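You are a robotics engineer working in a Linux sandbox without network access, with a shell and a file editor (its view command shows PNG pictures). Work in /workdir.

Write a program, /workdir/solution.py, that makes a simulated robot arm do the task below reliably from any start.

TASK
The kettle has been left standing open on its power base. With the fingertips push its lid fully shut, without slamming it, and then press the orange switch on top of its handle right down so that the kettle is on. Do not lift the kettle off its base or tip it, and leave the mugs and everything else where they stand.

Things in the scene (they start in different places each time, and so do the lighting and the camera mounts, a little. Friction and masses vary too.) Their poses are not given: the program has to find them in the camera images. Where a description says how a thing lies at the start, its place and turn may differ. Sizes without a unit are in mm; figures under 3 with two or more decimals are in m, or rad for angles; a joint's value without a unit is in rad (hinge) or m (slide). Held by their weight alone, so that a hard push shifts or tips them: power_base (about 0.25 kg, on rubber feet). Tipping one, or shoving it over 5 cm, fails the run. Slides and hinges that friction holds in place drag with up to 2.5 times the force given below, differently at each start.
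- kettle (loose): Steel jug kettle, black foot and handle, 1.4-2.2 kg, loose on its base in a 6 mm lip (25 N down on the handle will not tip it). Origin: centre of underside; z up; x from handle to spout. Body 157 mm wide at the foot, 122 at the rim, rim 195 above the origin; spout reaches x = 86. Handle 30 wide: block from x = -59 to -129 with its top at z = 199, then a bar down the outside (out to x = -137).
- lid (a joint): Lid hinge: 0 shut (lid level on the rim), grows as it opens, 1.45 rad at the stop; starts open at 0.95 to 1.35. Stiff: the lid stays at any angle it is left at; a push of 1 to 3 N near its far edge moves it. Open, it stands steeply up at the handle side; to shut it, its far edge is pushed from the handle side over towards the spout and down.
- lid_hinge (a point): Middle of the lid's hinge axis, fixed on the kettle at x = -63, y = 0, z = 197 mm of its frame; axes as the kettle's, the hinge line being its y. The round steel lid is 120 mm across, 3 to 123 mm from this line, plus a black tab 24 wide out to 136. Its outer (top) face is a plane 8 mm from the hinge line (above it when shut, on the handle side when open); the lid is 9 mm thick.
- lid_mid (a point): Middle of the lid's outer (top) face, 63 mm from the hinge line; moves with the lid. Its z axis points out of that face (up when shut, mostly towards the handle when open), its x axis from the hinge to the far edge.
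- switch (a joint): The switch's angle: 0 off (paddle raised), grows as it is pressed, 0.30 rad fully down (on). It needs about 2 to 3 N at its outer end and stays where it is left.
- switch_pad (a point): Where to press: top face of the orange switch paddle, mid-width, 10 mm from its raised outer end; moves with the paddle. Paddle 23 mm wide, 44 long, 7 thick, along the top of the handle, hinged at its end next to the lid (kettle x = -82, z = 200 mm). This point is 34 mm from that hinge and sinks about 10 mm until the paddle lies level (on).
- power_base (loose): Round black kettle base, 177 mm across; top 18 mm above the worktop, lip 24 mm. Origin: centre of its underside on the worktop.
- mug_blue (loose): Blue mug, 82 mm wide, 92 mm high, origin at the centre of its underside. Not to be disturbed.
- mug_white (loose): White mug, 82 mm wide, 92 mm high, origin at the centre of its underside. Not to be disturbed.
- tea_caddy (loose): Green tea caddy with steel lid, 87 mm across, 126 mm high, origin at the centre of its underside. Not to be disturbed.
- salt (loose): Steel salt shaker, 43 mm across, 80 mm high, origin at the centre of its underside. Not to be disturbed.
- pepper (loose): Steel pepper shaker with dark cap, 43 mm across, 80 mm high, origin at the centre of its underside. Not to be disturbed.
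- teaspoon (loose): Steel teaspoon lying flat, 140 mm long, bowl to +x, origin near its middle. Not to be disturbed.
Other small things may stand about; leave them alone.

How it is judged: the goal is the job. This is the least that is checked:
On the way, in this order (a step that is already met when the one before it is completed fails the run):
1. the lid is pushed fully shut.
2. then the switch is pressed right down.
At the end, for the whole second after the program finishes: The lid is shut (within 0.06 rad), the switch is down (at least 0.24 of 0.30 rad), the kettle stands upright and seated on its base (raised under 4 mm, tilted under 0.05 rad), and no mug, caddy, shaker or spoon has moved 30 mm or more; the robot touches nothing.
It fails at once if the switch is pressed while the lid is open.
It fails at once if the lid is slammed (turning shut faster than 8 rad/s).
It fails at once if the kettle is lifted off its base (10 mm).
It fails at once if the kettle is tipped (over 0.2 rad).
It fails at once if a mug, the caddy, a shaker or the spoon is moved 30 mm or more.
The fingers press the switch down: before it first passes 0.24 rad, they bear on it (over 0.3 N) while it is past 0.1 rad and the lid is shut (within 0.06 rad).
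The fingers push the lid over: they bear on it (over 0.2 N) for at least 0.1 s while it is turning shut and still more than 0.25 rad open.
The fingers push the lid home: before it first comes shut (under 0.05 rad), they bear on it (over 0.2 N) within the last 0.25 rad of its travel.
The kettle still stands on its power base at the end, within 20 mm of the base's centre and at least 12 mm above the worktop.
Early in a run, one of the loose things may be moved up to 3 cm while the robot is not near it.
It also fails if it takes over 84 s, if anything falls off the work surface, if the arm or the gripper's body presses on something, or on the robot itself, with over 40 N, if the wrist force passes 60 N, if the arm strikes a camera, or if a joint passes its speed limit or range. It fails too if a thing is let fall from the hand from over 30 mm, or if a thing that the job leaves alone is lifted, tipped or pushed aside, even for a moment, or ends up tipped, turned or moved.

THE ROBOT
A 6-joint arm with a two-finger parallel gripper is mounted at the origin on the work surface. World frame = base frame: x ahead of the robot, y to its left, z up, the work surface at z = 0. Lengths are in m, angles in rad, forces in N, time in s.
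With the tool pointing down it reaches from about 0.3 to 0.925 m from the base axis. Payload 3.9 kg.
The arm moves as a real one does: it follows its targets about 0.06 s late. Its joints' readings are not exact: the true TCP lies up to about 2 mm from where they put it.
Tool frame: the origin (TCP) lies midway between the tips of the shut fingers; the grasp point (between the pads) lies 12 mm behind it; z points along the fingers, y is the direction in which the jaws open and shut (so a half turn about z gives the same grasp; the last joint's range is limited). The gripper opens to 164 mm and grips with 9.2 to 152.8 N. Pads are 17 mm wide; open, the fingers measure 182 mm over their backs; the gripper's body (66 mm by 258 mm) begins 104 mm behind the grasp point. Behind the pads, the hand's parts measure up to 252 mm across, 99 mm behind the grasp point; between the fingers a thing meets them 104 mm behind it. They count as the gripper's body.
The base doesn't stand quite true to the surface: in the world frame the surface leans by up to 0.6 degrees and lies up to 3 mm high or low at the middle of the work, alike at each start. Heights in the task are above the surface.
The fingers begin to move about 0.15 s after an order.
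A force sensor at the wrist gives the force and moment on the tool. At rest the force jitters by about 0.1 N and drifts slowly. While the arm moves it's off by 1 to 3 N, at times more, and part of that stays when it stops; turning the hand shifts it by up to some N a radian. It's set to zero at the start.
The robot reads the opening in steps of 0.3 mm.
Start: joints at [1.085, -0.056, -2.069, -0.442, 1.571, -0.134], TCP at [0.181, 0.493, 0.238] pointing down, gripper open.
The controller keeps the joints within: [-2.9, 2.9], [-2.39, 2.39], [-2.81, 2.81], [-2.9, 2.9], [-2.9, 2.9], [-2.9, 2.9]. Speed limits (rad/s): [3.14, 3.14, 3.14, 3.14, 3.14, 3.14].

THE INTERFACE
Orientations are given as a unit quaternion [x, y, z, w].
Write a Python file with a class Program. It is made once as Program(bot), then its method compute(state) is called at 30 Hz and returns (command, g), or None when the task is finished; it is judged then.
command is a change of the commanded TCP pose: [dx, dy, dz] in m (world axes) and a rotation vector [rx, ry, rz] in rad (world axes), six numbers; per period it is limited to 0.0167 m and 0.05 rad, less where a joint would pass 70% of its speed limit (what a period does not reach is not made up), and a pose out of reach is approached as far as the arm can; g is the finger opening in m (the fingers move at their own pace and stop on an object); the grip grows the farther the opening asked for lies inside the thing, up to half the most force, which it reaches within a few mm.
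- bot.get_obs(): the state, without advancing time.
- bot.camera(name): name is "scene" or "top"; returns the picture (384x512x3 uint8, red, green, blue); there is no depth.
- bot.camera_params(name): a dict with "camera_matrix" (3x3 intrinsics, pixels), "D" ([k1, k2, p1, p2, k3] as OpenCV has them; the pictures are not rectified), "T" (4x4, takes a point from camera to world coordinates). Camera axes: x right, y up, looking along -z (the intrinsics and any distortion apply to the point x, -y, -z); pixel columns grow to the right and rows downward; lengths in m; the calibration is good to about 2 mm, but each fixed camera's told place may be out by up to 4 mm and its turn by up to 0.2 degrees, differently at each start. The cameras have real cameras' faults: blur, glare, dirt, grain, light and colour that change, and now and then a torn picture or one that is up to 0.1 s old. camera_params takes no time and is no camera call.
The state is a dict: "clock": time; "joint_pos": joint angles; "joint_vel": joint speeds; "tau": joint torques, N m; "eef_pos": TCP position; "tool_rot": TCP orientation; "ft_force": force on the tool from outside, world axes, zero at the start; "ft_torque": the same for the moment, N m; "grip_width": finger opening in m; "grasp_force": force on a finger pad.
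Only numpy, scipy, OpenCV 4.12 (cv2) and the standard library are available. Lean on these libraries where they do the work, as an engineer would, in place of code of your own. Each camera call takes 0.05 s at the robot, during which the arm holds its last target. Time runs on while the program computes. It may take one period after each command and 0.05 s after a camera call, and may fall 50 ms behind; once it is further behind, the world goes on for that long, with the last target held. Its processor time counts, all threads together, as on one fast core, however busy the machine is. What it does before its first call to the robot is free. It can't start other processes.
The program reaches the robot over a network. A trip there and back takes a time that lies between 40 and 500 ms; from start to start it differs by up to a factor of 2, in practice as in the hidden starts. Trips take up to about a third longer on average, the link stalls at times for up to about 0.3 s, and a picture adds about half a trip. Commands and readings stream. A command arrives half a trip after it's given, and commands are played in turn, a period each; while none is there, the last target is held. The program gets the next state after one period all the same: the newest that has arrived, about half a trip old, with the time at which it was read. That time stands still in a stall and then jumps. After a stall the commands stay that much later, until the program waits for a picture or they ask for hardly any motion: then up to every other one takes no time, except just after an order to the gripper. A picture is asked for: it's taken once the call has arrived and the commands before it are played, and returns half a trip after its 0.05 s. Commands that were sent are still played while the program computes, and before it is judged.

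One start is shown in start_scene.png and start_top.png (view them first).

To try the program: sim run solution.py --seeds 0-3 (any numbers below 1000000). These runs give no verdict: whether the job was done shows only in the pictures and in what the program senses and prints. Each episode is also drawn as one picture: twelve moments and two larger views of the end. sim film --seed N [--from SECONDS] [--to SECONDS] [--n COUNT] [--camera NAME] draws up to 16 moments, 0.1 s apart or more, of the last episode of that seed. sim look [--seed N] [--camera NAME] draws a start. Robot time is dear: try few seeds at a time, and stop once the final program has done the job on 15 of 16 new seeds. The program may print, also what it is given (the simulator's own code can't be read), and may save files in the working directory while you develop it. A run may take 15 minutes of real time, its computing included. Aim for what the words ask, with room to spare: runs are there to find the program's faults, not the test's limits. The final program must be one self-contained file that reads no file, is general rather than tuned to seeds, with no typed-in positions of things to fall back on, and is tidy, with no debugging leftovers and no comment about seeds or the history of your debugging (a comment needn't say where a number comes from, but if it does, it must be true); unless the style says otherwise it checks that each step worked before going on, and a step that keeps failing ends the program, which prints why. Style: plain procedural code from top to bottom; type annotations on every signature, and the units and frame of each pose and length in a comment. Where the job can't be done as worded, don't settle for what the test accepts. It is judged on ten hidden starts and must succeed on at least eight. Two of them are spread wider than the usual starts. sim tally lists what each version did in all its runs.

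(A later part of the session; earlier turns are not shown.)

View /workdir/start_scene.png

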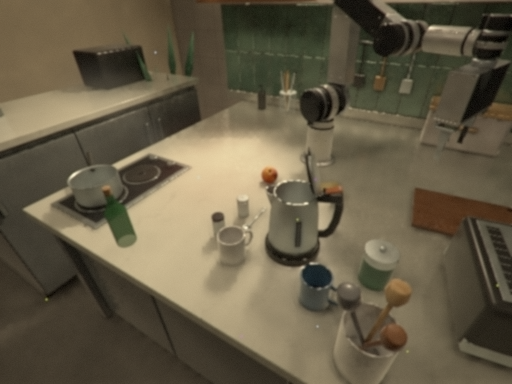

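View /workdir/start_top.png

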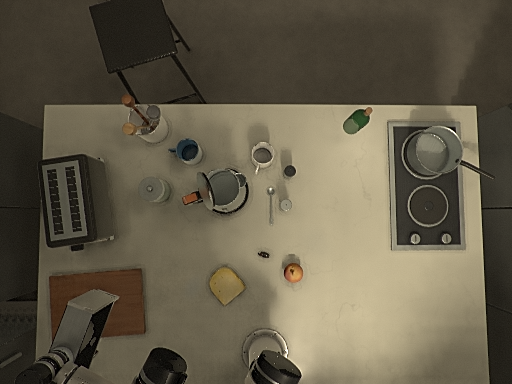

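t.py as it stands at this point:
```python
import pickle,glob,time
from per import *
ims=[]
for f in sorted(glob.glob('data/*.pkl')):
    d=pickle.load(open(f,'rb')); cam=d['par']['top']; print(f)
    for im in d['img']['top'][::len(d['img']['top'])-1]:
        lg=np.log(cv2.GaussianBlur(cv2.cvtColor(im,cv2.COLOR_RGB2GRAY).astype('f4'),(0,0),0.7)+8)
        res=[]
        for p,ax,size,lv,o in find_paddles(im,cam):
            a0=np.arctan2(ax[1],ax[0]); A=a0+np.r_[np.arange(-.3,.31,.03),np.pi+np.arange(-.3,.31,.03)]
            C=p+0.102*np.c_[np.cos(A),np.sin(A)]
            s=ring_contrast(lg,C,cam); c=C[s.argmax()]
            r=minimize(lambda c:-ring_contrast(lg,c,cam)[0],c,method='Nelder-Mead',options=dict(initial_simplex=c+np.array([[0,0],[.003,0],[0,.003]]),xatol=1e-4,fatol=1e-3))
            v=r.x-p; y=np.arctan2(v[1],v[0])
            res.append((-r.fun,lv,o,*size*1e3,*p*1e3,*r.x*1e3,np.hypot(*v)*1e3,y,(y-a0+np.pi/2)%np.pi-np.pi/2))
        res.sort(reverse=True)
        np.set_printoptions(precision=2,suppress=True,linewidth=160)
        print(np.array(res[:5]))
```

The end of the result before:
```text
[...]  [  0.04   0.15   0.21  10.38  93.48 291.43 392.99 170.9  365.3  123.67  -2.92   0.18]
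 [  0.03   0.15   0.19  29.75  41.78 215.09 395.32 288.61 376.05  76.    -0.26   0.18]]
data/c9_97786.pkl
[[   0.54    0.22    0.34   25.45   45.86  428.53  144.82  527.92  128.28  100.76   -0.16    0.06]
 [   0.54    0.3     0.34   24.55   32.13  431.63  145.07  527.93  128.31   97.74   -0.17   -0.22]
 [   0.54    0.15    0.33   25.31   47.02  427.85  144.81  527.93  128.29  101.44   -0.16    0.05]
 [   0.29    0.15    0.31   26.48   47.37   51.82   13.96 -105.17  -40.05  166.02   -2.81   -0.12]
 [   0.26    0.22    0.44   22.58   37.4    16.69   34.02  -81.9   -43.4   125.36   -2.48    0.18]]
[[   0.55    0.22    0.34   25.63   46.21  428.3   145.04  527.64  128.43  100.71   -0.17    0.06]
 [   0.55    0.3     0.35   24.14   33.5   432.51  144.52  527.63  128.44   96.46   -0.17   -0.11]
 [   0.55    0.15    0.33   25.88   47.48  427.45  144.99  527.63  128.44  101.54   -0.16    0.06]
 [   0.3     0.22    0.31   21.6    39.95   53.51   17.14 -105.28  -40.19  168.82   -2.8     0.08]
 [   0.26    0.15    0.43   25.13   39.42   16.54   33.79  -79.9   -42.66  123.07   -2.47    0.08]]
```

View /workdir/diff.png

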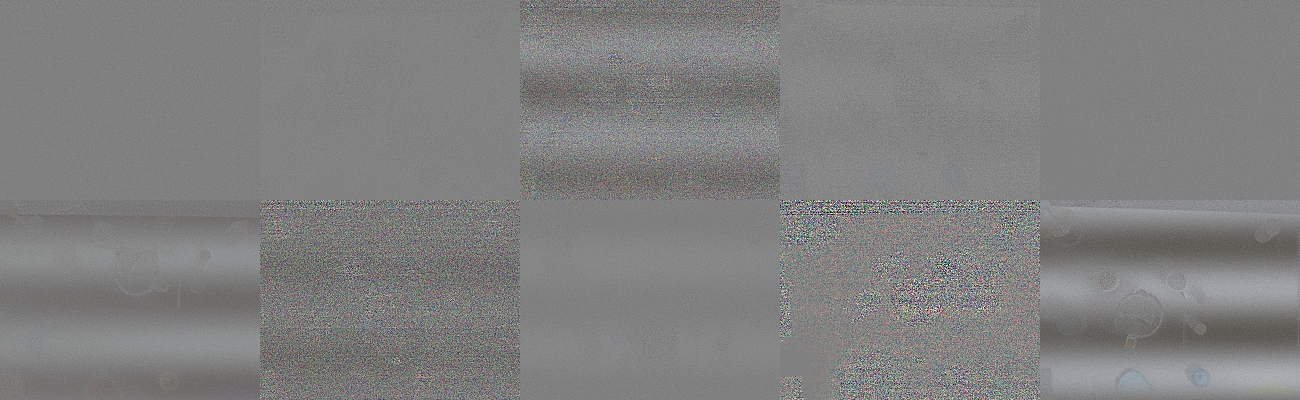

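```bash
cd /workdir; cat > solution.py <<'E'
"""Shut the kettle's lid with the fingertips, then press its switch down.

Lengths are in m, angles in rad, forces in N and times in s.
World frame: the robot's base, z up from the worktop.
Kettle frame: origin at the centre of its underside, x from handle to spout, z up.
The fingers stay shut and point down, with the tool's y axis along the lid's hinge.
"""
from typing import Any, Generator, NamedTuple, Optional

import cv2
import numpy as np
from scipy.ndimage import map_coordinates, maximum_filter
from scipy.optimize import minimize
from scipy.spatial.transform import Rotation

# Power base (m; heights above the worktop).
BASE_RADIUS = 0.0885
BASE_LIP_Z = 0.024
SEAT_Z = 0.018

# Kettle (m, kettle frame).
HINGE = np.array([-0.063, 0.0, 0.197])
LID_FACE = 0.008  # from the hinge line to the lid's outer face
PADDLE_MID = np.array([-0.102, 0.0, 0.210])  # middle of the raised paddle's top face
PADDLE_HALF = np.array([0.021, 0.0115])  # its half length and half width, seen from above
SWITCH_DOWN = np.array([-0.113, 0.0, 0.2035])  # where the TCP holds the paddle level

# Motion.
PERIOD = 1 / 30  # s
TIP_HALF = 0.0085  # m, half the fingertip's width along the tool's x axis
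TRAVEL_Z = 0.39  # m, world: the fingertips clear the open lid
UP = np.array([0.0, 0.0, 1.0])  # world

Command = tuple[np.ndarray, float]
Steps = Generator[Command, None, Any]


class StepFailed(Exception):
    """A step kept failing; the message says why."""


class Kettle(NamedTuple):
    origin: np.ndarray  # m, world
    yaw: float  # rad, about world z, of the kettle's x axis


class Arm:
    """What the steps share: the robot, its newest state and the commanded TCP pose."""

    def __init__(self, bot: Any) -> None:
        self.bot = bot
        self.state = bot.get_obs()
        self.pos = np.array(self.state["eef_pos"])  # m, world
        self.rot = Rotation.from_quat(self.state["tool_rot"])  # tool to world


# ---------------------------------------------------------------- seeing

def to_world(kettle: Kettle, points: np.ndarray) -> np.ndarray:
    """Take points (m) from the kettle frame to the world frame."""
    return kettle.origin + Rotation.from_euler("z", kettle.yaw).apply(points)


def sample(image: np.ndarray, points: np.ndarray, cam: dict) -> np.ndarray:
    """Values of a one-channel image where the points (..., 3; m, world) appear in it."""
    to_cam = np.diag([1.0, -1.0, -1.0, 1.0]) @ np.linalg.inv(cam["T"])
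    local = points.reshape(-1, 3) @ to_cam[:3, :3].T + to_cam[:3, 3]
    pixels = cv2.projectPoints(local, np.zeros(3), np.zeros(3), cam["camera_matrix"], cam["D"])[0]
    values = map_coordinates(image, pixels[:, 0, ::-1].T, order=1, mode="nearest")
    return values.reshape(points.shape[:-1])


def unproject(pixels: np.ndarray, height: float, cam: dict) -> np.ndarray:
    """Where (x, y; m, world) the rays of pixels (column, row) meet the plane z = height."""
    flat = cv2.undistortPoints(pixels[:, None].astype(float), cam["camera_matrix"], cam["D"])[:, 0]
    rays = np.column_stack([flat[:, 0], -flat[:, 1], -np.ones(len(flat))]) @ cam["T"][:3, :3].T
    eye = cam["T"][:3, 3]
    return (eye + rays * (height - eye[2]) / rays[:, 2:])[:, :2]


def dark_rings(shade: np.ndarray, cam: dict) -> np.ndarray:
    """Centres (x, y; m, world) of the places that look most like the power base's black edge."""
    radius = BASE_RADIUS * cam["camera_matrix"][0, 0] / cam["T"][2, 3]  # pixels
    span = np.arange(-int(radius) - 5, int(radius) + 6)
    beyond = np.hypot(*np.meshgrid(span, span)) - radius
    outside, inside = np.exp(-(beyond - 1.5) ** 2 / 2), np.exp(-(beyond + 1.5) ** 2 / 2)
    response = cv2.filter2D(shade, -1, outside / outside.sum() - inside / inside.sum())
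    rows, cols = np.nonzero(response == maximum_filter(response, 9))
    best = np.argsort(-response[rows, cols])[:25]
    return unproject(np.column_stack([cols[best], rows[best]]), BASE_LIP_Z / 2, cam)


def ring_contrast(centre: np.ndarray, shade: np.ndarray, cam: dict) -> float:
    """How much darker it is inside than outside the outline of a base at centre (m, world)."""
    turn = np.linspace(0, 2 * np.pi, 72, endpoint=False)
    outward = np.column_stack([np.cos(turn), np.sin(turn), np.zeros_like(turn)])
    edge = np.append(centre, 0.0) + BASE_RADIUS * outward
    faces_camera = np.sum((cam["T"][:3, 3] - edge) * outward, axis=1) > 0
    edge[:, 2] = np.where(faces_camera, 0.0, BASE_LIP_Z)
    outside, inside = sample(shade, np.stack([edge + 0.004 * outward, edge - 0.004 * outward]), cam)
    return float(np.tanh((outside - inside) / 0.8).mean())


def paddle_contrast(middles: np.ndarray, centre: np.ndarray, orange: np.ndarray, cam: dict) -> np.ndarray:
    """How much more orange than their surroundings paddles are that point at the base's centre.

    middles (..., 2) and centre (2) are x, y in m, world.
    """
    along = centre - middles
    along = along / np.linalg.norm(along, axis=-1, keepdims=True)
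    axes = np.stack([along, along[..., ::-1] * [-1, 1]], axis=-2)
    sides = [(u, v) for u in np.linspace(-0.8, 0.8, 6) for v in (-1, 1)]
    ends = [(u, v) for u in (-1, 1) for v in (-0.5, 0, 0.5)]
    outline = np.array(sides + ends)
    outward = np.trunc(outline)
    means = []
    for offset in (-0.005, 0.005):
        flat = middles[..., None, :] + (outline * PADDLE_HALF + offset * outward) @ axes
        means.append(sample(orange, np.insert(flat, 2, SEAT_Z + PADDLE_MID[2], axis=-1), cam).mean(-1))
    return means[0] - means[1]


def climb(score: Any, start: np.ndarray, *args: Any) -> tuple[np.ndarray, float]:
    """The point (x, y; m, world) near start where score(point, *args) peaks, and that peak."""
    simplex = start + np.array([[0.0, 0.0], [0.003, 0.0], [0.0, 0.003]])
    fit = minimize(lambda point: -score(point, *args), start, method="Nelder-Mead",
                   options={"initial_simplex": simplex, "xatol": 2e-4, "fatol": 1e-3})
    return fit.x, -fit.fun


def find_kettle(picture: np.ndarray, cam: dict) -> Optional[Kettle]:
    """Find, from above, a black ring with an orange paddle at the handle's distance from it."""
    rgb = cv2.GaussianBlur(picture.astype(np.float32), (0, 0), 0.7)
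    rgb *= rgb.mean() / rgb.mean(axis=(0, 1))
    grey = rgb.mean(axis=2)
    shade = np.log(grey + 8.0)
    orange = (rgb[..., 0] - rgb[..., 1:].mean(axis=2)) / (cv2.blur(grey, (61, 61)) + 8.0)

    turn = np.linspace(0, 2 * np.pi, 120, endpoint=False)
    around = -PADDLE_MID[0] * np.column_stack([np.cos(turn), np.sin(turn)])
    candidates = []
    for centre in dark_rings(shade, cam):
        contrasts = paddle_contrast(centre + around, centre, orange, cam)
        merit = ring_contrast(centre, shade, cam) * max(contrasts.max(), 0.0)
        candidates.append((merit, centre, centre + around[contrasts.argmax()]))
    _, centre, middle = max(candidates, key=lambda candidate: candidate[0])

    centre, ring_score = climb(ring_contrast, centre, shade, cam)
    middle, paddle_score = climb(paddle_contrast, middle, centre, orange, cam)
    reach = np.linalg.norm(centre - middle)
    print("DBG", np.round(sorted([c[0] for c in candidates])[-3:],3), "ring %.2f paddle %.2f reach %.1f" % (ring_score, paddle_score, reach*1e3))
    if ring_score < 0.2 or paddle_score < 0.1 or abs(reach + PADDLE_MID[0]) > 0.012:
        return None
    forward = (centre - middle) / reach
    return Kettle(np.append(middle - PADDLE_MID[0] * forward, SEAT_Z), np.arctan2(forward[1], forward[0]))
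E
cat > t.py <<'E'
import pickle,glob,time
from solution import *
ims=[]
for f in sorted(glob.glob('data/*.pkl')):
    d=pickle.load(open(f,'rb')); cam=d['par']['top']
    for im in d['img']['top'][::len(d['img']['top'])-1]:
        t=time.time();k=find_kettle(im,cam);print(f,np.round(k.origin*1e3,1),round(k.yaw,3),round(time.time()-t,2))
    def pr(P):
        to_cam = np.diag([1.0, -1.0, -1.0, 1.0]) @ np.linalg.inv(cam["T"])
        return cv2.projectPoints(P@to_cam[:3,:3].T+to_cam[:3,3],np.zeros(3),np.zeros(3),cam["camera_matrix"],cam["D"])[0][:,0]
    c=pr(to_world(k,np.array([[-.02,0,.15]])))[0].astype(int)-40
    v=cv2.resize(im[c[1]:c[1]+80,c[0]:c[0]+80,::-1],None,fx=5,fy=5,interpolation=cv2.INTER_CUBIC)
    a=np.linspace(0,6.28,40)
    for P in(np.c_[.061*np.cos(a),.061*np.sin(a),a*0+.195],PADDLE_MID+np.array([[1,1,0],[1,-1,0],[-1,-1,0],[-1,1,0]])*np.r_[PADDLE_HALF,0]):
        cv2.polylines(v,[((pr(to_world(k,P))-c+.5)*5-.5).round().astype('i4')],True,(0,255,0))
    ims.append(v)
ims+= [ims[0]*0]*(-len(ims)%4)
cv2.imwrite('all_top.png',np.vstack([np.hstack(ims[i:i+4]) for i in range(0,len(ims),4)]))
E
python3 t.py
```

View /workdir/all_top.png

```text
DBG [0.012 0.047 0.117] ring 0.40 paddle 0.44 reach 102.6
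data/c0_70861.pkl [535.5 -69.6  18. ] 0.282 0.06
DBG [0.012 0.047 0.117] ring 0.40 paddle 0.44 reach 102.6
data/c0_70861.pkl [535.5 -69.7  18. ] 0.281 0.05
DBG [0.008 0.012 0.145] ring 0.47 paddle 0.51 reach 106.9
data/c1_71246.pkl [596.6 200.3  18. ] 0.989 0.05
DBG [0.008 0.012 0.145] ring 0.47 paddle 0.50 reach 107.1
data/c1_71246.pkl [596.5 200.2  18. ] 0.99 0.05
DBG [0.032 0.032 0.206] ring 0.57 paddle 0.43 reach 106.8
data/c2_90136.pkl [603.7  30.5  18. ] -0.929 0.05
DBG [0.026 0.035 0.205] ring 0.58 paddle 0.42 reach 106.8
data/c2_90136.pkl [603.7  30.6  18. ] -0.929 0.05
DBG [0.01  0.012 0.233] ring 0.63 paddle 0.39 reach 105.4
data/c3_91168.pkl [582.9  27.7  18. ] -0.072 0.05
DBG [0.012 0.012 0.232] ring 0.63 paddle 0.40 reach 105.4
data/c3_91168.pkl [582.9  27.8  18. ] -0.07 0.05
DBG [0.003 0.004 0.182] ring 0.55 paddle 0.41 reach 106.5
data/c4_91649.pkl [587.2  73.1  18. ] -0.279 0.05
DBG [0.004 0.004 0.181] ring 0.55 paddle 0.41 reach 106.4
data/c4_91649.pkl [587.2  73.1  18. ] -0.278 0.05
DBG [0.024 0.026 0.162] ring 0.45 paddle 0.38 reach 104.4
data/c5_91870.pkl [700.5  20.6  18. ] 0.875 0.05
DBG [0.023 0.026 0.16 ] ring 0.45 paddle 0.37 reach 104.4
data/c5_91870.pkl [700.5  20.6  18. ] 0.875 0.05
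DBG [0.01  0.014 0.223] ring 0.61 paddle 0.38 reach 102.8
data/c6_95302.pkl [549.4  46.4  18. ] 0.519 0.05
DBG [0.012 0.014 0.218] ring 0.61 paddle 0.37 reach 102.8
data/c6_95302.pkl [549.5  46.8  18. ] 0.523 0.05
DBG [0.016 0.062 0.205] ring 0.56 paddle 0.44 reach 104.2
data/c7_96728.pkl [457.7  37.4  18. ] -1.493 0.05
DBG [0.016 0.062 0.205] ring 0.56 paddle 0.44 reach 104.2
data/c7_96728.pkl [457.7  37.4  18. ] -1.494 0.05
DBG [0.023 0.028 0.151] ring 0.54 paddle 0.32 reach 103.3
data/c8_97589.pkl [593.3   9.5  18. ] 1.055 0.05
DBG [0.021 0.026 0.144] ring 0.53 paddle 0.30 reach 103.0
data/c8_97589.pkl [593.1   9.4  18. ] 1.059 0.05
DBG [0.016 0.026 0.16 ] ring 0.54 paddle 0.34 reach 103.6
data/c9_97786.pkl [526.3 128.5  18. ] -0.168 0.05
DBG [0.029 0.033 0.155] ring 0.55 paddle 0.33 reach 103.5
data/c9_97786.pkl [526.2 128.7  18. ] -0.167 0.05
```

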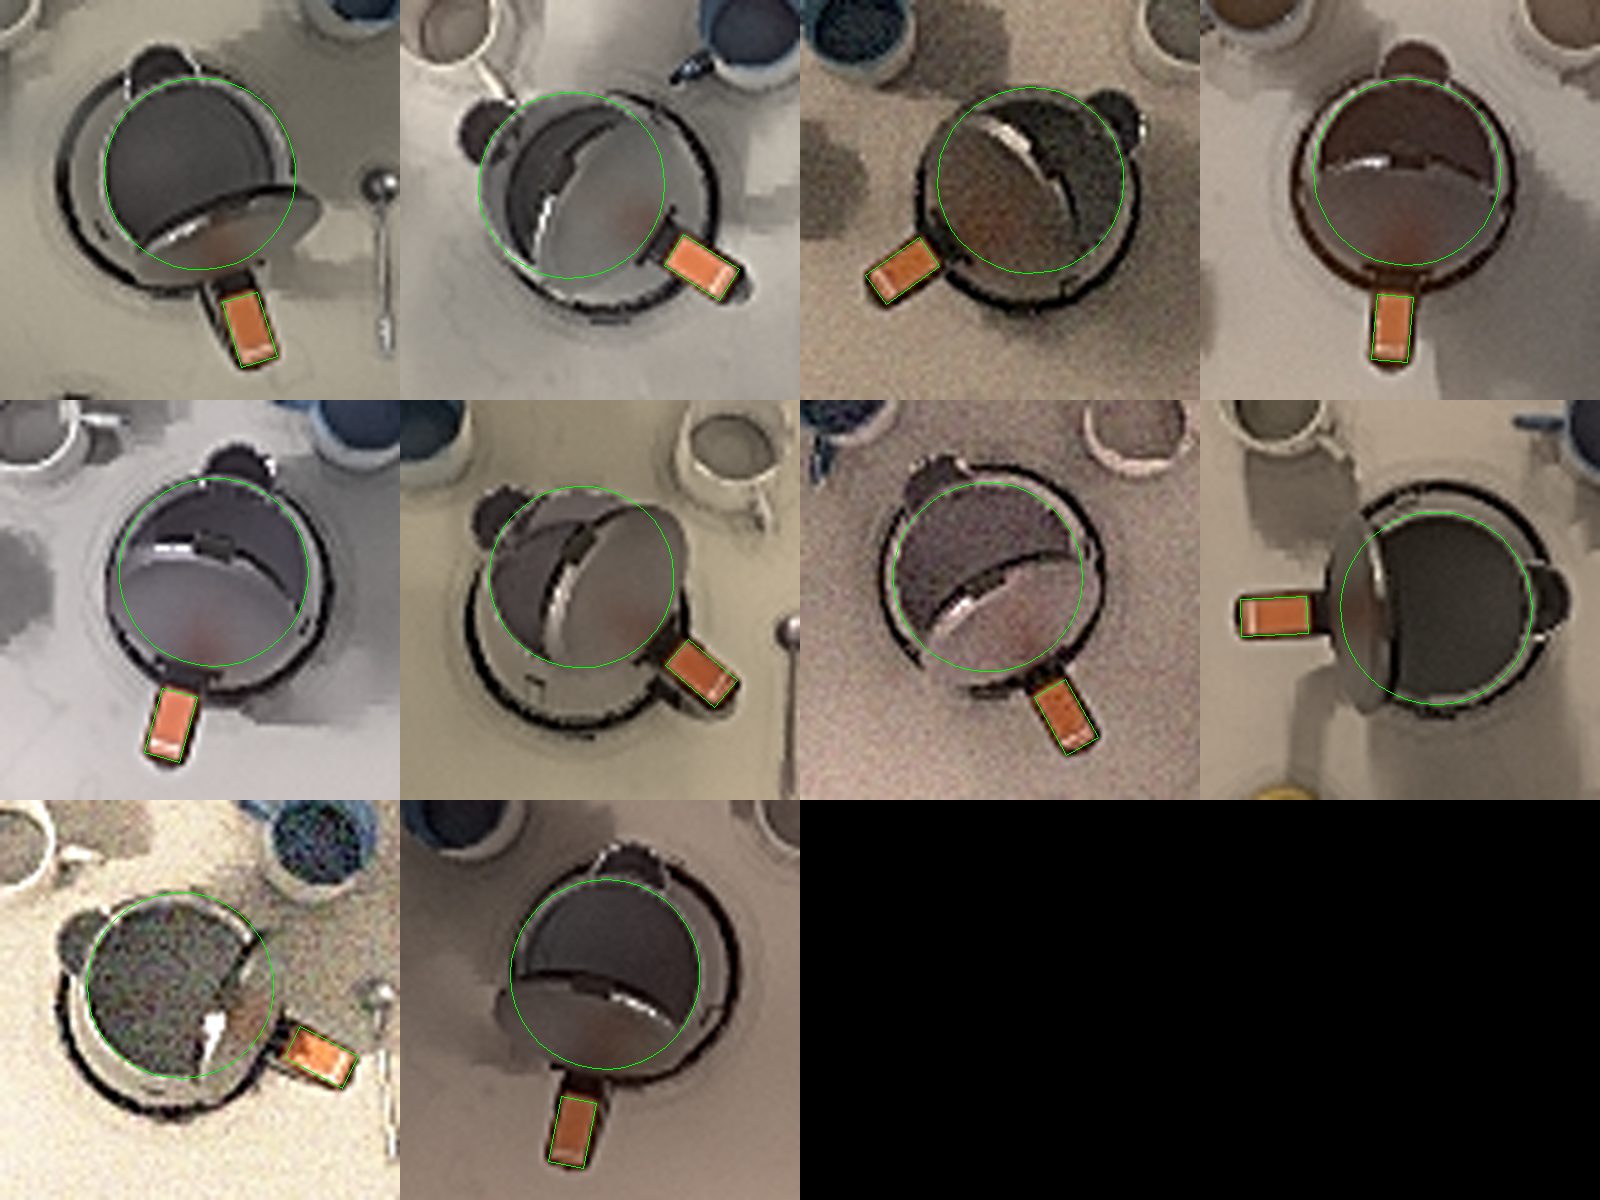

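```bash
cd /workdir; python3 - <<'E'
s=open('solution.py').read()
s=s.replace("[-0.102, 0.0, 0.210]","[-0.104, 0.0, 0.210]")
s=s.replace('''        self.rot = Rotation.from_quat(self.state["tool_rot"])  # tool to world
''','''        self.yaw = Rotation.from_quat(self.state["tool_rot"]).as_euler("xyz")[2]  # rad, tool x about world z
''')
s+='''

def look(arm: Arm) -> Kettle:
    """Locate the kettle, once two pictures in a row agree on it."""
    cam = arm.bot.camera_params("top")
    before = None
    for _ in range(8):
        kettle = find_kettle(arm.bot.camera("top"), cam)
        if kettle and before and apart(kettle, before) < 0.003:
            return kettle
        before = kettle or before
    raise StepFailed("the kettle cannot be made out in the top camera")


def apart(one: Kettle, other: Kettle) -> float:
    """The larger distance (m) between two estimates, of the origin or of the paddle."""
    marks = np.array([np.zeros(3), PADDLE_MID])
    return float(np.linalg.norm(to_world(one, marks) - to_world(other, marks), axis=1).max())


# ---------------------------------------------------------------- moving

def command(arm: Arm, pos: np.ndarray, yaw: float) -> Command:
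    """One period's command that takes the target to pos (m, world) and yaw (rad), fingers shut."""
    change = np.concatenate([pos - arm.pos, (yaw - arm.yaw) * UP])
    arm.pos, arm.yaw = pos, yaw
    return change, 0.0


def eased(seconds: float) -> np.ndarray:
    """Progress (0 to 1) in each period of a move that starts and ends gently."""
    count = max(int(np.ceil(seconds / PERIOD)), 6)
    return (1 - np.cos(np.pi * np.arange(1, count + 1) / count)) / 2


def move(arm: Arm, pos: np.ndarray, yaw: float, speed: float) -> Steps:
    """Go straight to pos (m, world) and yaw (rad) at a mean speed (m/s)."""
    start, start_yaw = arm.pos, arm.yaw
    for share in eased(max(np.linalg.norm(pos - start) / speed, abs(yaw - start_yaw) / 0.85)):
        yield command(arm, start + share * (pos - start), start_yaw + share * (yaw - start_yaw))


def settle(arm: Arm) -> Steps:
    """Hold until the readings show the arm at rest on its target."""
    for _ in range(90):
        yield command(arm, arm.pos, arm.yaw)
        if np.linalg.norm(arm.state["eef_pos"] - arm.pos) < 0.001 and np.abs(arm.state["joint_vel"]).max() < 0.015:
            return
    raise StepFailed("the arm does not reach its target")


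def hold(arm: Arm, seconds: float) -> Steps:
    for _ in range(round(seconds / PERIOD)):
        yield command(arm, arm.pos, arm.yaw)


def press_down(arm: Arm, floor: float, zero: np.ndarray) -> Steps:
    while arm.pos[2] > floor:
        if (arm.state["ft_force"] - zero)[2] > 11:
            yield from hold(arm, 1.2)
            return arm.state["eef_pos"][2]
        yield command(arm, arm.pos - 0.002 * PERIOD * UP, arm.yaw)
    return None


def tip_on_lid(angle: float) -> np.ndarray:
    radius = np.interp(angle, [0.0, 1.45], [0.088, 0.110])
    along = np.array([np.cos(angle), 0.0, np.sin(angle)])
    normal = np.array([-np.sin(angle), 0.0, np.cos(angle)])
    return HINGE + radius * along + LID_FACE * normal - [TIP_HALF, 0.0, 0.0]


def at_travel_height(pos: np.ndarray) -> np.ndarray:
    return np.append(pos[:2], TRAVEL_Z)


def hand_yaw(kettle: Kettle) -> float:
    bearing = np.arctan2(kettle.origin[1], kettle.origin[0]) + 0.4
    return kettle.yaw - np.pi * np.round((kettle.yaw - bearing) / np.pi)


def run(arm: Arm) -> Steps:
    yaw0 = arm.yaw
    yield from move(arm, at_travel_height(arm.pos), arm.yaw, 0.15)
    kettle = look(arm); print(arm.bot.get_obs()["clock"], kettle)
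    side = at_travel_height(kettle.origin + [-0.03, 0.24, 0])
    yield from move(arm, side, yaw0, 0.2)
    yield from settle(arm)
    kettle = look(arm); print(arm.bot.get_obs()["clock"], kettle)
    start = to_world(kettle, tip_on_lid(1.62))
    yield from move(arm, at_travel_height(start), hand_yaw(kettle), 0.2)
    yield from move(arm, start, arm.yaw, 0.06)
    yield from settle(arm)
    zero = arm.state["ft_force"]
    for share in eased(4.5):
        yield command(arm, to_world(kettle, tip_on_lid(1.62 + share * (0.1 - 1.62))), arm.yaw)
    z = yield from press_down(arm, 0.213, zero)
    print("lid", z, arm.state["clock"])
    yield from move(arm, at_travel_height(arm.pos), arm.yaw, 0.12)
    yield from move(arm, side, yaw0, 0.2)
    yield from settle(arm)
    kettle = look(arm); print(arm.bot.get_obs()["clock"], kettle)
    down = to_world(kettle, SWITCH_DOWN)
    yield from move(arm, at_travel_height(down), hand_yaw(kettle), 0.2)
    yield from move(arm, np.append(down[:2], z + 0.017), arm.yaw, 0.1)
    yield from settle(arm)
    z2 = yield from press_down(arm, z - 0.007, arm.state["ft_force"])
    print("switch", z2, arm.state["clock"])
    yield from move(arm, at_travel_height(arm.pos), arm.yaw, 0.12)
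    yield from settle(arm)


class Program:
    def __init__(self, bot: Any) -> None:
        self.arm = Arm(bot)
        self.steps = run(self.arm)

    def compute(self, state: dict) -> Optional[Command]:
        self.arm.state = state
        return next(self.steps, None)
'''
open('solution.py','w').write(s)
E
cat > wrap.txt <<'E'

import pickle, time
_P=Program
class _Bot:
    def __init__(s,b): s.b=b; s.pics=[]
    def get_obs(s): return s.b.get_obs()
    def camera_params(s,n): return s.b.camera_params(n)
    def camera(s,n):
        im=s.b.camera(n); s.pics.append((n,s.b.get_obs()['clock'],im)); return im
class Program(_P):
    def __init__(s,bot):
        s.b=_Bot(bot); s.log=[]; super().__init__(s.b)
    def compute(s,st):
        r=None
        try:
            r=super().compute(st)
            s.log.append((st,s.arm.pos.copy(),s.arm.yaw))
        finally:
            if r is None:
                s.b.camera('scene')
                fn='/workdir/logs/%d.pkl'%(int(time.time()*1000)%10**8); print(fn)
                pickle.dump(dict(log=s.log,pics=s.b.pics,par={n:s.b.camera_params(n) for n in('scene','top')}),open(fn,'wb'))
        return r
E
mkdir -p logs; cat solution.py wrap.txt > dev.py; time sim run dev.py --seeds 0; ls pics; python3 -c "import matplotlib"
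```

```text
seed 0: ran (42.06 s, 0.37 s of it while the program computed)
  peaks (forces smoothed over 0.04 s; joint_speed as a share of its limit): {'wrist_N': 22.87, 'joint_speed': 0.22}
  printed:
    DBG [0.008 0.013 0.117] ring 0.36 paddle 0.49 reach 102.1
    DBG [0.008 0.013 0.117] ring 0.36 paddle 0.49 reach 102.1
    2.3917 Kettle(origin=array([ 0.53743871, -0.06866904,  0.018     ]), yaw=np.float64(0.2837555226184132))
    DBG [0.015 0.036 0.116] ring 0.42 paddle 0.41 reach 101.9
    DBG [0.016 0.037 0.116] ring 0.42 paddle 0.41 reach 102.0
    6.95 Kettle(origin=array([ 0.53736293, -0.06845833,  0.018     ]), yaw=np.float64(0.28715227857339026))
    lid 0.2257660560222726 19.7
    DBG [0.008 0.015 0.193] ring 0.53 paddle 0.39 reach 104.7
    DBG [0.009 0.015 0.194] ring 0.53 paddle 0.39 reach 104.8
    24.5 Kettle(origin=array([ 0.53727519, -0.06811627,  0.018     ]), yaw=np.float64(0.2897916476484834))
    switch 0.22810753955990065 37.8333
    /workdir/logs/19003370.pkl
seed 0 drawn, picture: /workdir/pics/film_11_0.png
1 run
film_11_0.png
look_1.png

real	0m32.738s
user	0m0.021s
sys	0m0.004s
Traceback (most recent call last):
  File "<string>", line 1, in <module>
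    import matplotlib
ModuleNotFoundError: No module named 'matplotlib'
```

View /workdir/pics/film_11_0.png

```bash
cd /workdir; cat > pl.py <<'E'
import pickle,sys,numpy as np
d=pickle.load(open(sys.argv[1],'rb')); t0,t1,k=map(float,sys.argv[2:5])
np.set_printoptions(precision=2,suppress=True,linewidth=160)
for i,(s,p,y) in enumerate(d['log']):
    if t0<=s['clock']<=t1 and i%k==0: print(i,'%.2f'%s['clock'],'cmdz %.2f'%(p[2]*1e3),s['eef_pos']*1e3,s['ft_force'],'%.1f'%(s['grip_width']*1e3))
E
python3 pl.py logs/19003370.pkl 10 18 6;  python3 pl.py logs/19003370.pkl 18 20.5 2; python3 pl.py logs/19003370.pkl 28 36 8;  python3 pl.py logs/19003370.pkl 36 38.5 2
```

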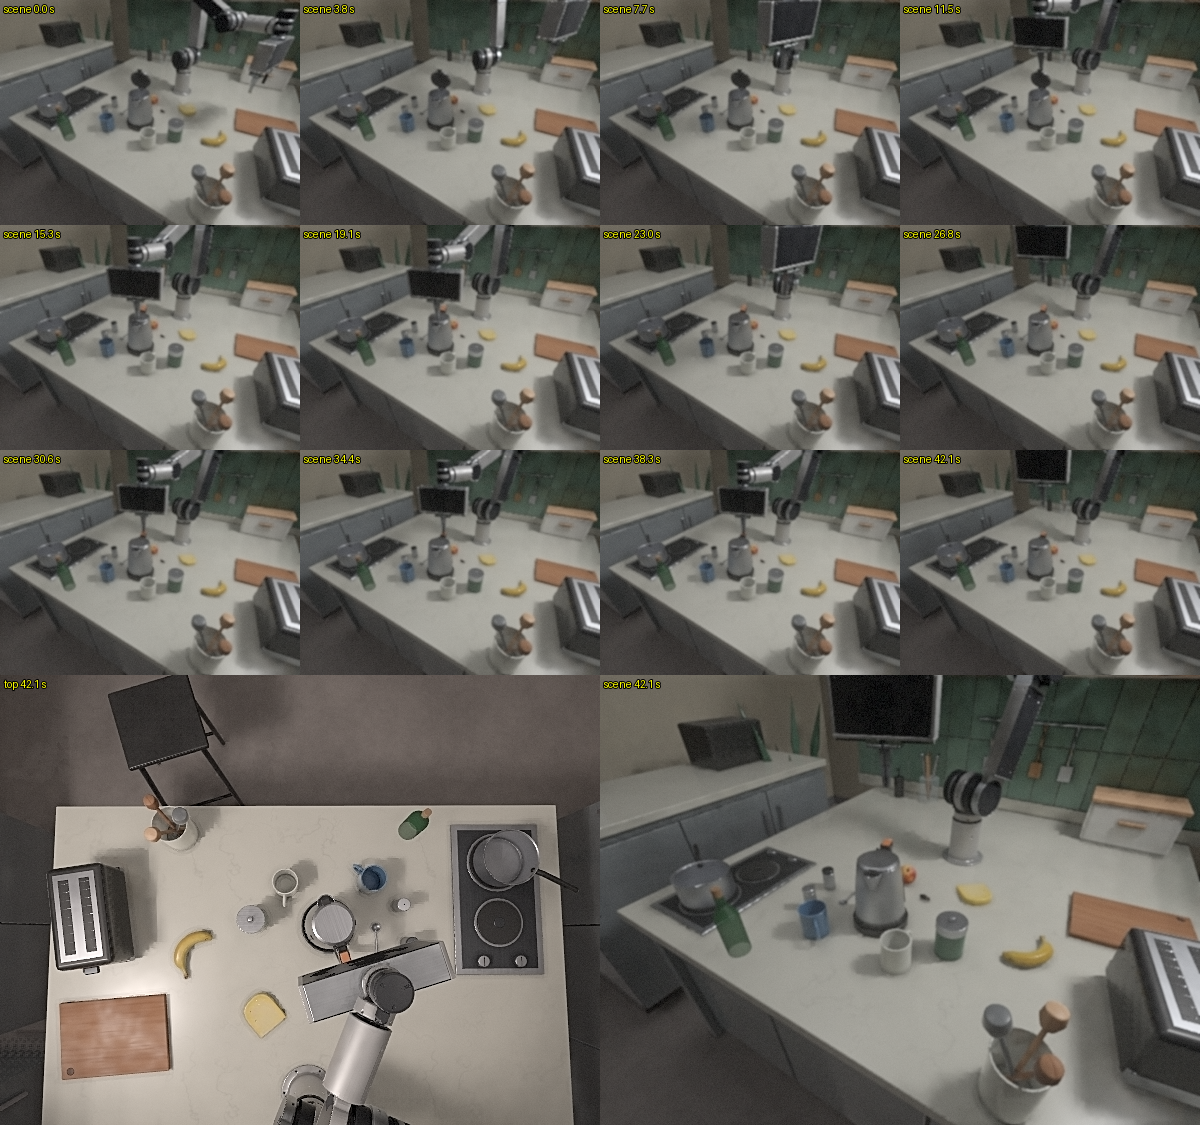

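```text
210 10.05 cmdz 324.48 [455.95 -92.35 324.56] [ 1.7  -1.38 -0.35] 0.6
216 10.27 cmdz 324.60 [456.02 -92.37 324.6 ] [ 1.79 -1.28  0.06] 0.6
222 10.46 cmdz 324.87 [456.02 -92.36 324.6 ] [ 1.78 -1.44  0.26] 0.6
228 10.58 cmdz 325.16 [456.02 -92.35 324.6 ] [ 1.73 -1.41  0.34] 0.6
234 10.87 cmdz 325.29 [457.48 -91.65 324.2 ] [ 1.49 -1.61  0.15] 0.6
240 11.07 cmdz 324.75 [460.93 -90.82 324.93] [ 2.26 -1.36 -0.13] 0.6
246 11.23 cmdz 322.76 [464.58 -89.79 325.27] [ 1.96 -0.87  0.11] 0.6
252 11.43 cmdz 319.83 [469.26 -88.42 325.39] [ 1.28 -2.06 -0.44] 0.6
258 11.58 cmdz 315.83 [474.06 -87.01 325.29] [ 1.57 -1.36  0.12] 0.6
264 11.87 cmdz 310.72 [484.85 -83.81 322.53] [ 1.22 -1.67  0.11] 0.6
270 12.05 cmdz 304.54 [492.12 -81.68 319.94] [-0.58 -1.48  1.96] 0.6
276 12.26 cmdz 297.43 [501.06 -79.1  316.17] [ 0.37 -0.45  3.06] 0.6
282 12.45 cmdz 289.60 [509.41 -76.63 311.16] [ 0.18 -1.14  3.62] 0.6
288 12.66 cmdz 281.33 [518.16 -74.02 304.66] [ 1.33 -1.3   3.55] 0.6
294 12.86 cmdz 272.95 [526.24 -71.75 298.  ] [ 0.46 -0.13  2.5 ] 0.6
300 13.04 cmdz 264.76 [532.78 -69.94 291.03] [ 2.06 -0.97  3.65] 0.6
306 13.23 cmdz 257.06 [538.23 -68.25 282.74] [ 2.41 -1.08  3.01] 0.6
312 13.47 cmdz 250.10 [543.63 -66.51 272.7 ] [ 2.34 -0.78  3.5 ] 0.6
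318 13.64 cmdz 244.09 [546.43 -65.66 266.59] [ 2.57 -0.85  2.86] 0.6
324 13.80 cmdz 239.19 [548.68 -64.96 260.21] [ 2.79 -1.38  3.37] 0.6
330 14.04 cmdz 235.50 [551.13 -64.22 251.49] [ 3.24 -0.47  2.85] 0.6
336 14.24 cmdz 233.08 [552.33 -63.86 245.28] [ 3.32 -0.8   2.67] 0.6
342 14.45 cmdz 231.97 [553.06 -63.65 240.  ] [ 3.59 -0.73  2.45] 0.6
348 14.67 cmdz 231.63 [553.38 -63.56 235.84] [ 3.73 -0.84  2.53] 0.6
354 14.87 cmdz 231.23 [553.5  -63.52 233.35] [ 3.73 -0.81  2.15] 0.6
360 15.03 cmdz 230.83 [553.53 -63.52 232.3 ] [ 3.77 -0.8   2.33] 0.6
366 15.25 cmdz 230.43 [553.54 -63.53 231.8 ] [ 3.78 -0.63  2.6 ] 0.6
372 15.47 cmdz 230.03 [553.53 -63.53 231.36] [ 3.9  -0.65  2.39] 0.6
378 15.66 cmdz 229.63 [553.52 -63.55 230.97] [ 4.1  -0.63  2.19] 0.6
384 15.85 cmdz 229.23 [553.52 -63.56 230.58] [ 3.98 -0.46  2.44] 0.6
390 16.04 cmdz 228.83 [553.53 -63.56 230.2 ] [ 4.01 -0.66  2.41] 0.6
396 16.26 cmdz 228.43 [553.53 -63.56 229.8 ] [ 3.98 -0.45  2.42] 0.6
402 16.40 cmdz 228.03 [553.52 -63.56 229.52] [ 3.77 -0.68  2.42] 0.6
408 16.56 cmdz 227.63 [553.52 -63.57 229.2 ] [ 3.96 -0.61  2.35] 0.6
414 16.77 cmdz 227.23 [553.52 -63.57 228.77] [ 3.9  -0.57  2.4 ] 0.6
420 17.02 cmdz 226.83 [553.52 -63.57 228.26] [ 3.89 -0.77  2.49] 0.6
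426 17.24 cmdz 226.43 [553.52 -63.57 227.84] [ 4.04 -0.71  2.46] 0.6
432 17.44 cmdz 226.03 [553.52 -63.58 227.44] [ 3.95 -0.88  2.26] 0.6
438 17.67 cmdz 225.63 [553.53 -63.57 227.  ] [ 3.94 -0.84  2.34] 0.6
444 17.87 cmdz 225.23 [553.54 -63.57 226.6 ] [ 4.22 -0.59  2.44] 0.6
448 18.00 cmdz 224.96 [553.55 -63.57 226.35] [ 4.24 -0.3   2.65] 0.6
450 18.03 cmdz 224.83 [553.55 -63.57 226.29] [ 4.35 -0.44  2.69] 0.6
452 18.09 cmdz 224.70 [553.56 -63.57 226.18] [ 4.24 -0.41  2.78] 0.6
454 18.16 cmdz 224.56 [553.59 -63.58 226.09] [ 3.77 -0.19  3.84] 0.6
456 18.27 cmdz 224.43 [553.65 -63.6  226.03] [2.17 0.24 6.1 ] 0.6
458 18.33 cmdz 224.30 [553.69 -63.61 226.  ] [1.24 0.26 7.54] 0.6
460 18.38 cmdz 224.16 [553.72 -63.61 225.99] [0.51 0.57 8.43] 0.6
462 18.38 cmdz 224.03 [553.72 -63.61 225.99] [0.51 0.57 8.43] 0.6
464 18.52 cmdz 223.96 [553.79 -63.64 225.93] [-1.74  0.86 11.36] 0.6
466 18.59 cmdz 223.96 [553.83 -63.64 225.9 ] [-2.76  1.12 12.72] 0.6
468 18.62 cmdz 223.96 [553.85 -63.65 225.88] [-3.22  1.23 12.95] 0.6
470 18.67 cmdz 223.96 [553.87 -63.65 225.87] [-3.83  1.25 13.88] 0.6
472 18.73 cmdz 223.96 [553.91 -63.66 225.84] [-4.63  1.56 15.25] 0.6
474 18.86 cmdz 223.96 [554.01 -63.7  225.81] [-5.89  1.86 17.16] 0.6
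476 18.93 cmdz 223.96 [554.07 -63.72 225.8 ] [-6.51  1.84 18.22] 0.6
478 19.00 cmdz 223.96 [554.13 -63.74 225.78] [-7.25  1.73 19.37] 0.6
480 19.07 cmdz 223.96 [554.2  -63.76 225.77] [-7.73  2.05 20.27] 0.6
482 19.07 cmdz 223.96 [554.2  -63.76 225.76] [-7.7   1.88 20.35] 0.6
484 19.12 cmdz 223.96 [554.23 -63.77 225.77] [-7.68  2.01 20.42] 0.6
486 19.19 cmdz 223.96 [554.22 -63.77 225.76] [-7.73  2.13 20.36] 0.6
488 19.32 cmdz 223.96 [554.23 -63.77 225.76] [-7.72  2.23 20.31] 0.6
490 19.38 cmdz 223.96 [554.23 -63.77 225.76] [-7.78  2.25 20.5 ] 0.6
492 19.45 cmdz 223.96 [554.22 -63.76 225.76] [-7.83  2.12 20.49] 0.6
494 19.52 cmdz 223.96 [554.22 -63.76 225.76] [-7.74  2.14 20.51] 0.6
496 19.53 cmdz 223.96 [554.22 -63.77 225.76] [-7.77  2.12 20.35] 0.6
498 19.60 cmdz 223.96 [554.22 -63.77 225.76] [-7.67  2.14 20.45] 0.6
500 19.70 cmdz 224.20 [554.22 -63.77 225.77] [-7.67  2.14 20.23] 0.6
502 19.77 cmdz 226.04 [554.22 -63.77 225.76] [-7.66  2.15 20.4 ] 0.6
504 19.84 cmdz 229.70 [554.23 -63.77 225.77] [-7.64  2.24 20.4 ] 0.6
506 19.91 cmdz 235.09 [554.23 -63.77 225.77] [-7.73  2.12 20.35] 0.6
508 19.98 cmdz 242.08 [554.22 -63.76 225.76] [-7.82  2.07 20.37] 0.6
510 20.05 cmdz 250.52 [554.22 -63.77 225.77] [-7.8   2.11 20.32] 0.6
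512 20.12 cmdz 260.22 [554.22 -63.77 225.76] [-7.84  2.15 20.49] 0.6
514 20.18 cmdz 270.96 [554.22 -63.76 225.76] [-7.67  2.14 20.37] 0.6
516 20.25 cmdz 282.51 [554.22 -63.76 225.76] [-7.71  2.18 20.43] 0.6
518 20.27 cmdz 294.61 [554.23 -63.76 225.76] [-7.63  2.2  20.46] 0.6
520 20.33 cmdz 306.98 [553.7  -63.62 225.92] [1.48 0.87 8.66] 0.6
522 20.47 cmdz 319.35 [551.82 -63.43 231.2 ] [ 1.4  -1.53 -1.67] 0.6
704 28.13 cmdz 242.77 [ 428.85 -100.29  243.49] [ 1.91 -1.03 -0.52] 0.6
712 28.38 cmdz 242.30 [ 428.99 -100.36  242.95] [ 1.97 -1.38  0.22] 0.6
720 28.42 cmdz 241.77 [ 428.98 -100.36  242.93] [ 1.7  -1.22  0.28] 0.6
728 28.92 cmdz 241.23 [ 429.   -100.25  242.81] [ 1.78 -1.35  0.07] 0.6
736 29.19 cmdz 240.70 [ 429.18 -100.31  242.53] [ 1.82 -1.53  0.16] 0.6
744 29.47 cmdz 240.17 [ 429.08 -100.27  241.84] [ 1.9  -1.24  0.26] 0.6
752 29.73 cmdz 239.63 [ 429.06 -100.26  241.28] [ 1.92 -1.3   0.12] 0.6
760 29.97 cmdz 239.10 [ 429.06 -100.27  240.8 ] [ 1.99 -1.09  0.16] 0.6
768 30.15 cmdz 238.57 [ 429.06 -100.26  240.44] [ 1.79 -1.41  0.28] 0.6
776 30.53 cmdz 238.03 [ 429.07 -100.27  239.69] [ 1.86 -1.38  0.69] 0.6
784 30.79 cmdz 237.50 [ 429.14 -100.36  239.34] [ 0.27 -0.89  3.14] 0.6
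792 31.02 cmdz 236.97 [ 429.08 -100.37  238.79] [ 0.48 -1.47  2.95] 0.6
800 31.32 cmdz 236.43 [ 429.04 -100.37  238.11] [ 0.66 -1.75  2.87] 0.6
808 31.58 cmdz 235.90 [ 429.02 -100.36  237.57] [ 0.46 -1.82  2.89] 0.6
816 31.82 cmdz 235.37 [ 429.01 -100.36  237.1 ] [ 0.38 -2.05  3.2 ] 0.6
824 32.08 cmdz 234.83 [ 429.01 -100.36  236.58] [ 0.33 -1.96  3.16] 0.6
832 32.38 cmdz 234.30 [ 429.01 -100.36  235.98] [ 0.19 -1.95  3.07] 0.6
840 32.63 cmdz 233.77 [ 429.03 -100.33  235.47] [ 0.24 -2.45  2.96] 0.6
848 32.92 cmdz 233.23 [ 429.05 -100.29  234.88] [-0.08 -2.45  3.04] 0.6
856 33.18 cmdz 232.70 [ 429.05 -100.28  234.37] [ 0.04 -2.23  3.23] 0.6
864 33.43 cmdz 232.17 [ 429.04 -100.27  233.85] [ 0.22 -2.17  3.25] 0.6
872 33.67 cmdz 231.63 [ 429.04 -100.26  233.37] [ 0.29 -2.    3.  ] 0.6
880 33.92 cmdz 231.10 [ 429.05 -100.26  232.87] [-0.22 -2.16  3.23] 0.6
888 34.25 cmdz 230.57 [ 429.05 -100.26  232.23] [-0.25 -2.25  3.02] 0.6
896 34.39 cmdz 230.03 [ 429.05 -100.26  231.94] [-0.34 -2.25  2.99] 0.6
904 34.80 cmdz 229.50 [ 429.04 -100.26  231.12] [-0.46 -2.21  2.9 ] 0.6
912 35.04 cmdz 228.97 [ 429.05 -100.26  230.64] [-0.36 -2.15  2.98] 0.6
920 35.32 cmdz 228.43 [ 429.05 -100.26  230.09] [-0.46 -2.27  2.86] 0.6
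928 35.59 cmdz 227.90 [ 429.05 -100.26  229.54] [-0.4  -2.62  2.76] 0.6
936 35.81 cmdz 227.37 [ 429.05 -100.26  229.11] [-0.49 -2.31  2.91] 0.6
940 36.00 cmdz 227.10 [ 429.05 -100.27  228.73] [-0.7  -2.39  3.18] 0.6
942 36.07 cmdz 226.97 [ 429.05 -100.26  228.59] [-0.65 -2.26  3.15] 0.6
944 36.12 cmdz 226.83 [ 429.05 -100.27  228.49] [-1.53 -2.64  4.09] 0.6
946 36.19 cmdz 226.70 [ 429.09 -100.3   228.45] [-3.36 -2.35  6.11] 0.6
948 36.27 cmdz 226.57 [ 429.13 -100.32  228.41] [-5.13 -2.29  8.11] 0.6
950 36.33 cmdz 226.43 [ 429.21 -100.35  228.4 ] [-4.52 -2.32  8.18] 0.6
952 36.38 cmdz 226.30 [ 429.26 -100.37  228.38] [-4.74 -2.35  8.81] 0.6
954 36.38 cmdz 226.17 [ 429.26 -100.37  228.38] [-4.74 -2.35  8.81] 0.6
956 36.44 cmdz 226.03 [ 429.34 -100.41  228.36] [-4.99 -2.28  9.36] 0.6
958 36.51 cmdz 225.90 [ 429.42 -100.44  228.34] [-5.11 -2.32 10.15] 0.6
960 36.67 cmdz 225.90 [ 429.6  -100.52  228.29] [-5.71 -2.17 11.87] 0.6
962 36.68 cmdz 225.90 [ 429.63 -100.53  228.29] [-5.81 -2.21 12.05] 0.6
964 36.75 cmdz 225.90 [ 429.7  -100.57  228.27] [-6.1  -2.09 12.89] 0.6
966 36.82 cmdz 225.90 [ 429.78 -100.61  228.24] [-6.08 -2.07 13.64] 0.6
968 36.92 cmdz 225.90 [ 429.9  -100.67  228.22] [-6.34 -1.81 14.87] 0.6
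970 36.97 cmdz 225.90 [ 429.96 -100.7   228.21] [-6.59 -1.85 15.41] 0.6
972 37.03 cmdz 225.90 [ 430.03 -100.74  228.18] [-6.68 -1.94 16.  ] 0.6
974 37.10 cmdz 225.90 [ 430.12 -100.78  228.17] [-6.81 -1.97 16.99] 0.6
976 37.17 cmdz 225.90 [ 430.2  -100.83  228.14] [-7.23 -1.86 17.8 ] 0.6
978 37.24 cmdz 225.90 [ 430.28 -100.87  228.12] [-7.52 -1.83 18.46] 0.6
980 37.28 cmdz 225.90 [ 430.33 -100.9   228.12] [-7.47 -1.78 18.89] 0.6
982 37.35 cmdz 225.90 [ 430.39 -100.93  228.1 ] [-7.62 -1.78 19.21] 0.6
984 37.45 cmdz 225.90 [ 430.4  -100.93  228.11] [-7.61 -1.77 19.1 ] 0.6
986 37.52 cmdz 225.90 [ 430.4  -100.93  228.11] [-7.58 -1.83 19.22] 0.6
988 37.56 cmdz 225.90 [ 430.4  -100.93  228.1 ] [-7.53 -1.75 19.26] 0.6
990 37.62 cmdz 225.90 [ 430.4  -100.93  228.1 ] [-7.64 -1.97 19.24] 0.6
992 37.69 cmdz 225.90 [ 430.4  -100.93  228.11] [-7.58 -1.82 19.19] 0.6
994 37.80 cmdz 225.90 [ 430.4  -100.93  228.1 ] [-7.59 -1.77 19.17] 0.6
996 37.85 cmdz 226.82 [ 430.4  -100.93  228.11] [-7.58 -1.91 19.29] 0.6
998 37.89 cmdz 229.54 [ 430.4  -100.93  228.1 ] [-7.46 -1.79 19.29] 0.6
1000 37.96 cmdz 234.02 [ 430.4  -100.93  228.1 ] [-7.48 -1.92 19.26] 0.6
1002 38.02 cmdz 240.16 [ 430.4  -100.93  228.11] [-7.68 -1.82 19.28] 0.6
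1004 38.09 cmdz 247.80 [ 430.4  -100.93  228.11] [-7.52 -1.81 19.23] 0.6
1006 38.15 cmdz 256.79 [ 430.4  -100.93  228.11] [-7.57 -1.89 19.29] 0.6
1008 38.19 cmdz 266.92 [ 430.4  -100.93  228.1 ] [-7.52 -1.92 19.23] 0.6
1010 38.26 cmdz 277.97 [ 430.4  -100.93  228.11] [-7.57 -1.71 19.19] 0.6
1012 38.40 cmdz 289.69 [ 430.01 -100.65  228.38] [ 4.69 -3.45  3.53] 0.6
1014 38.47 cmdz 301.82 [428.7  -99.73 228.83] [ 1.59 -1.27 -1.94] 0.6
```

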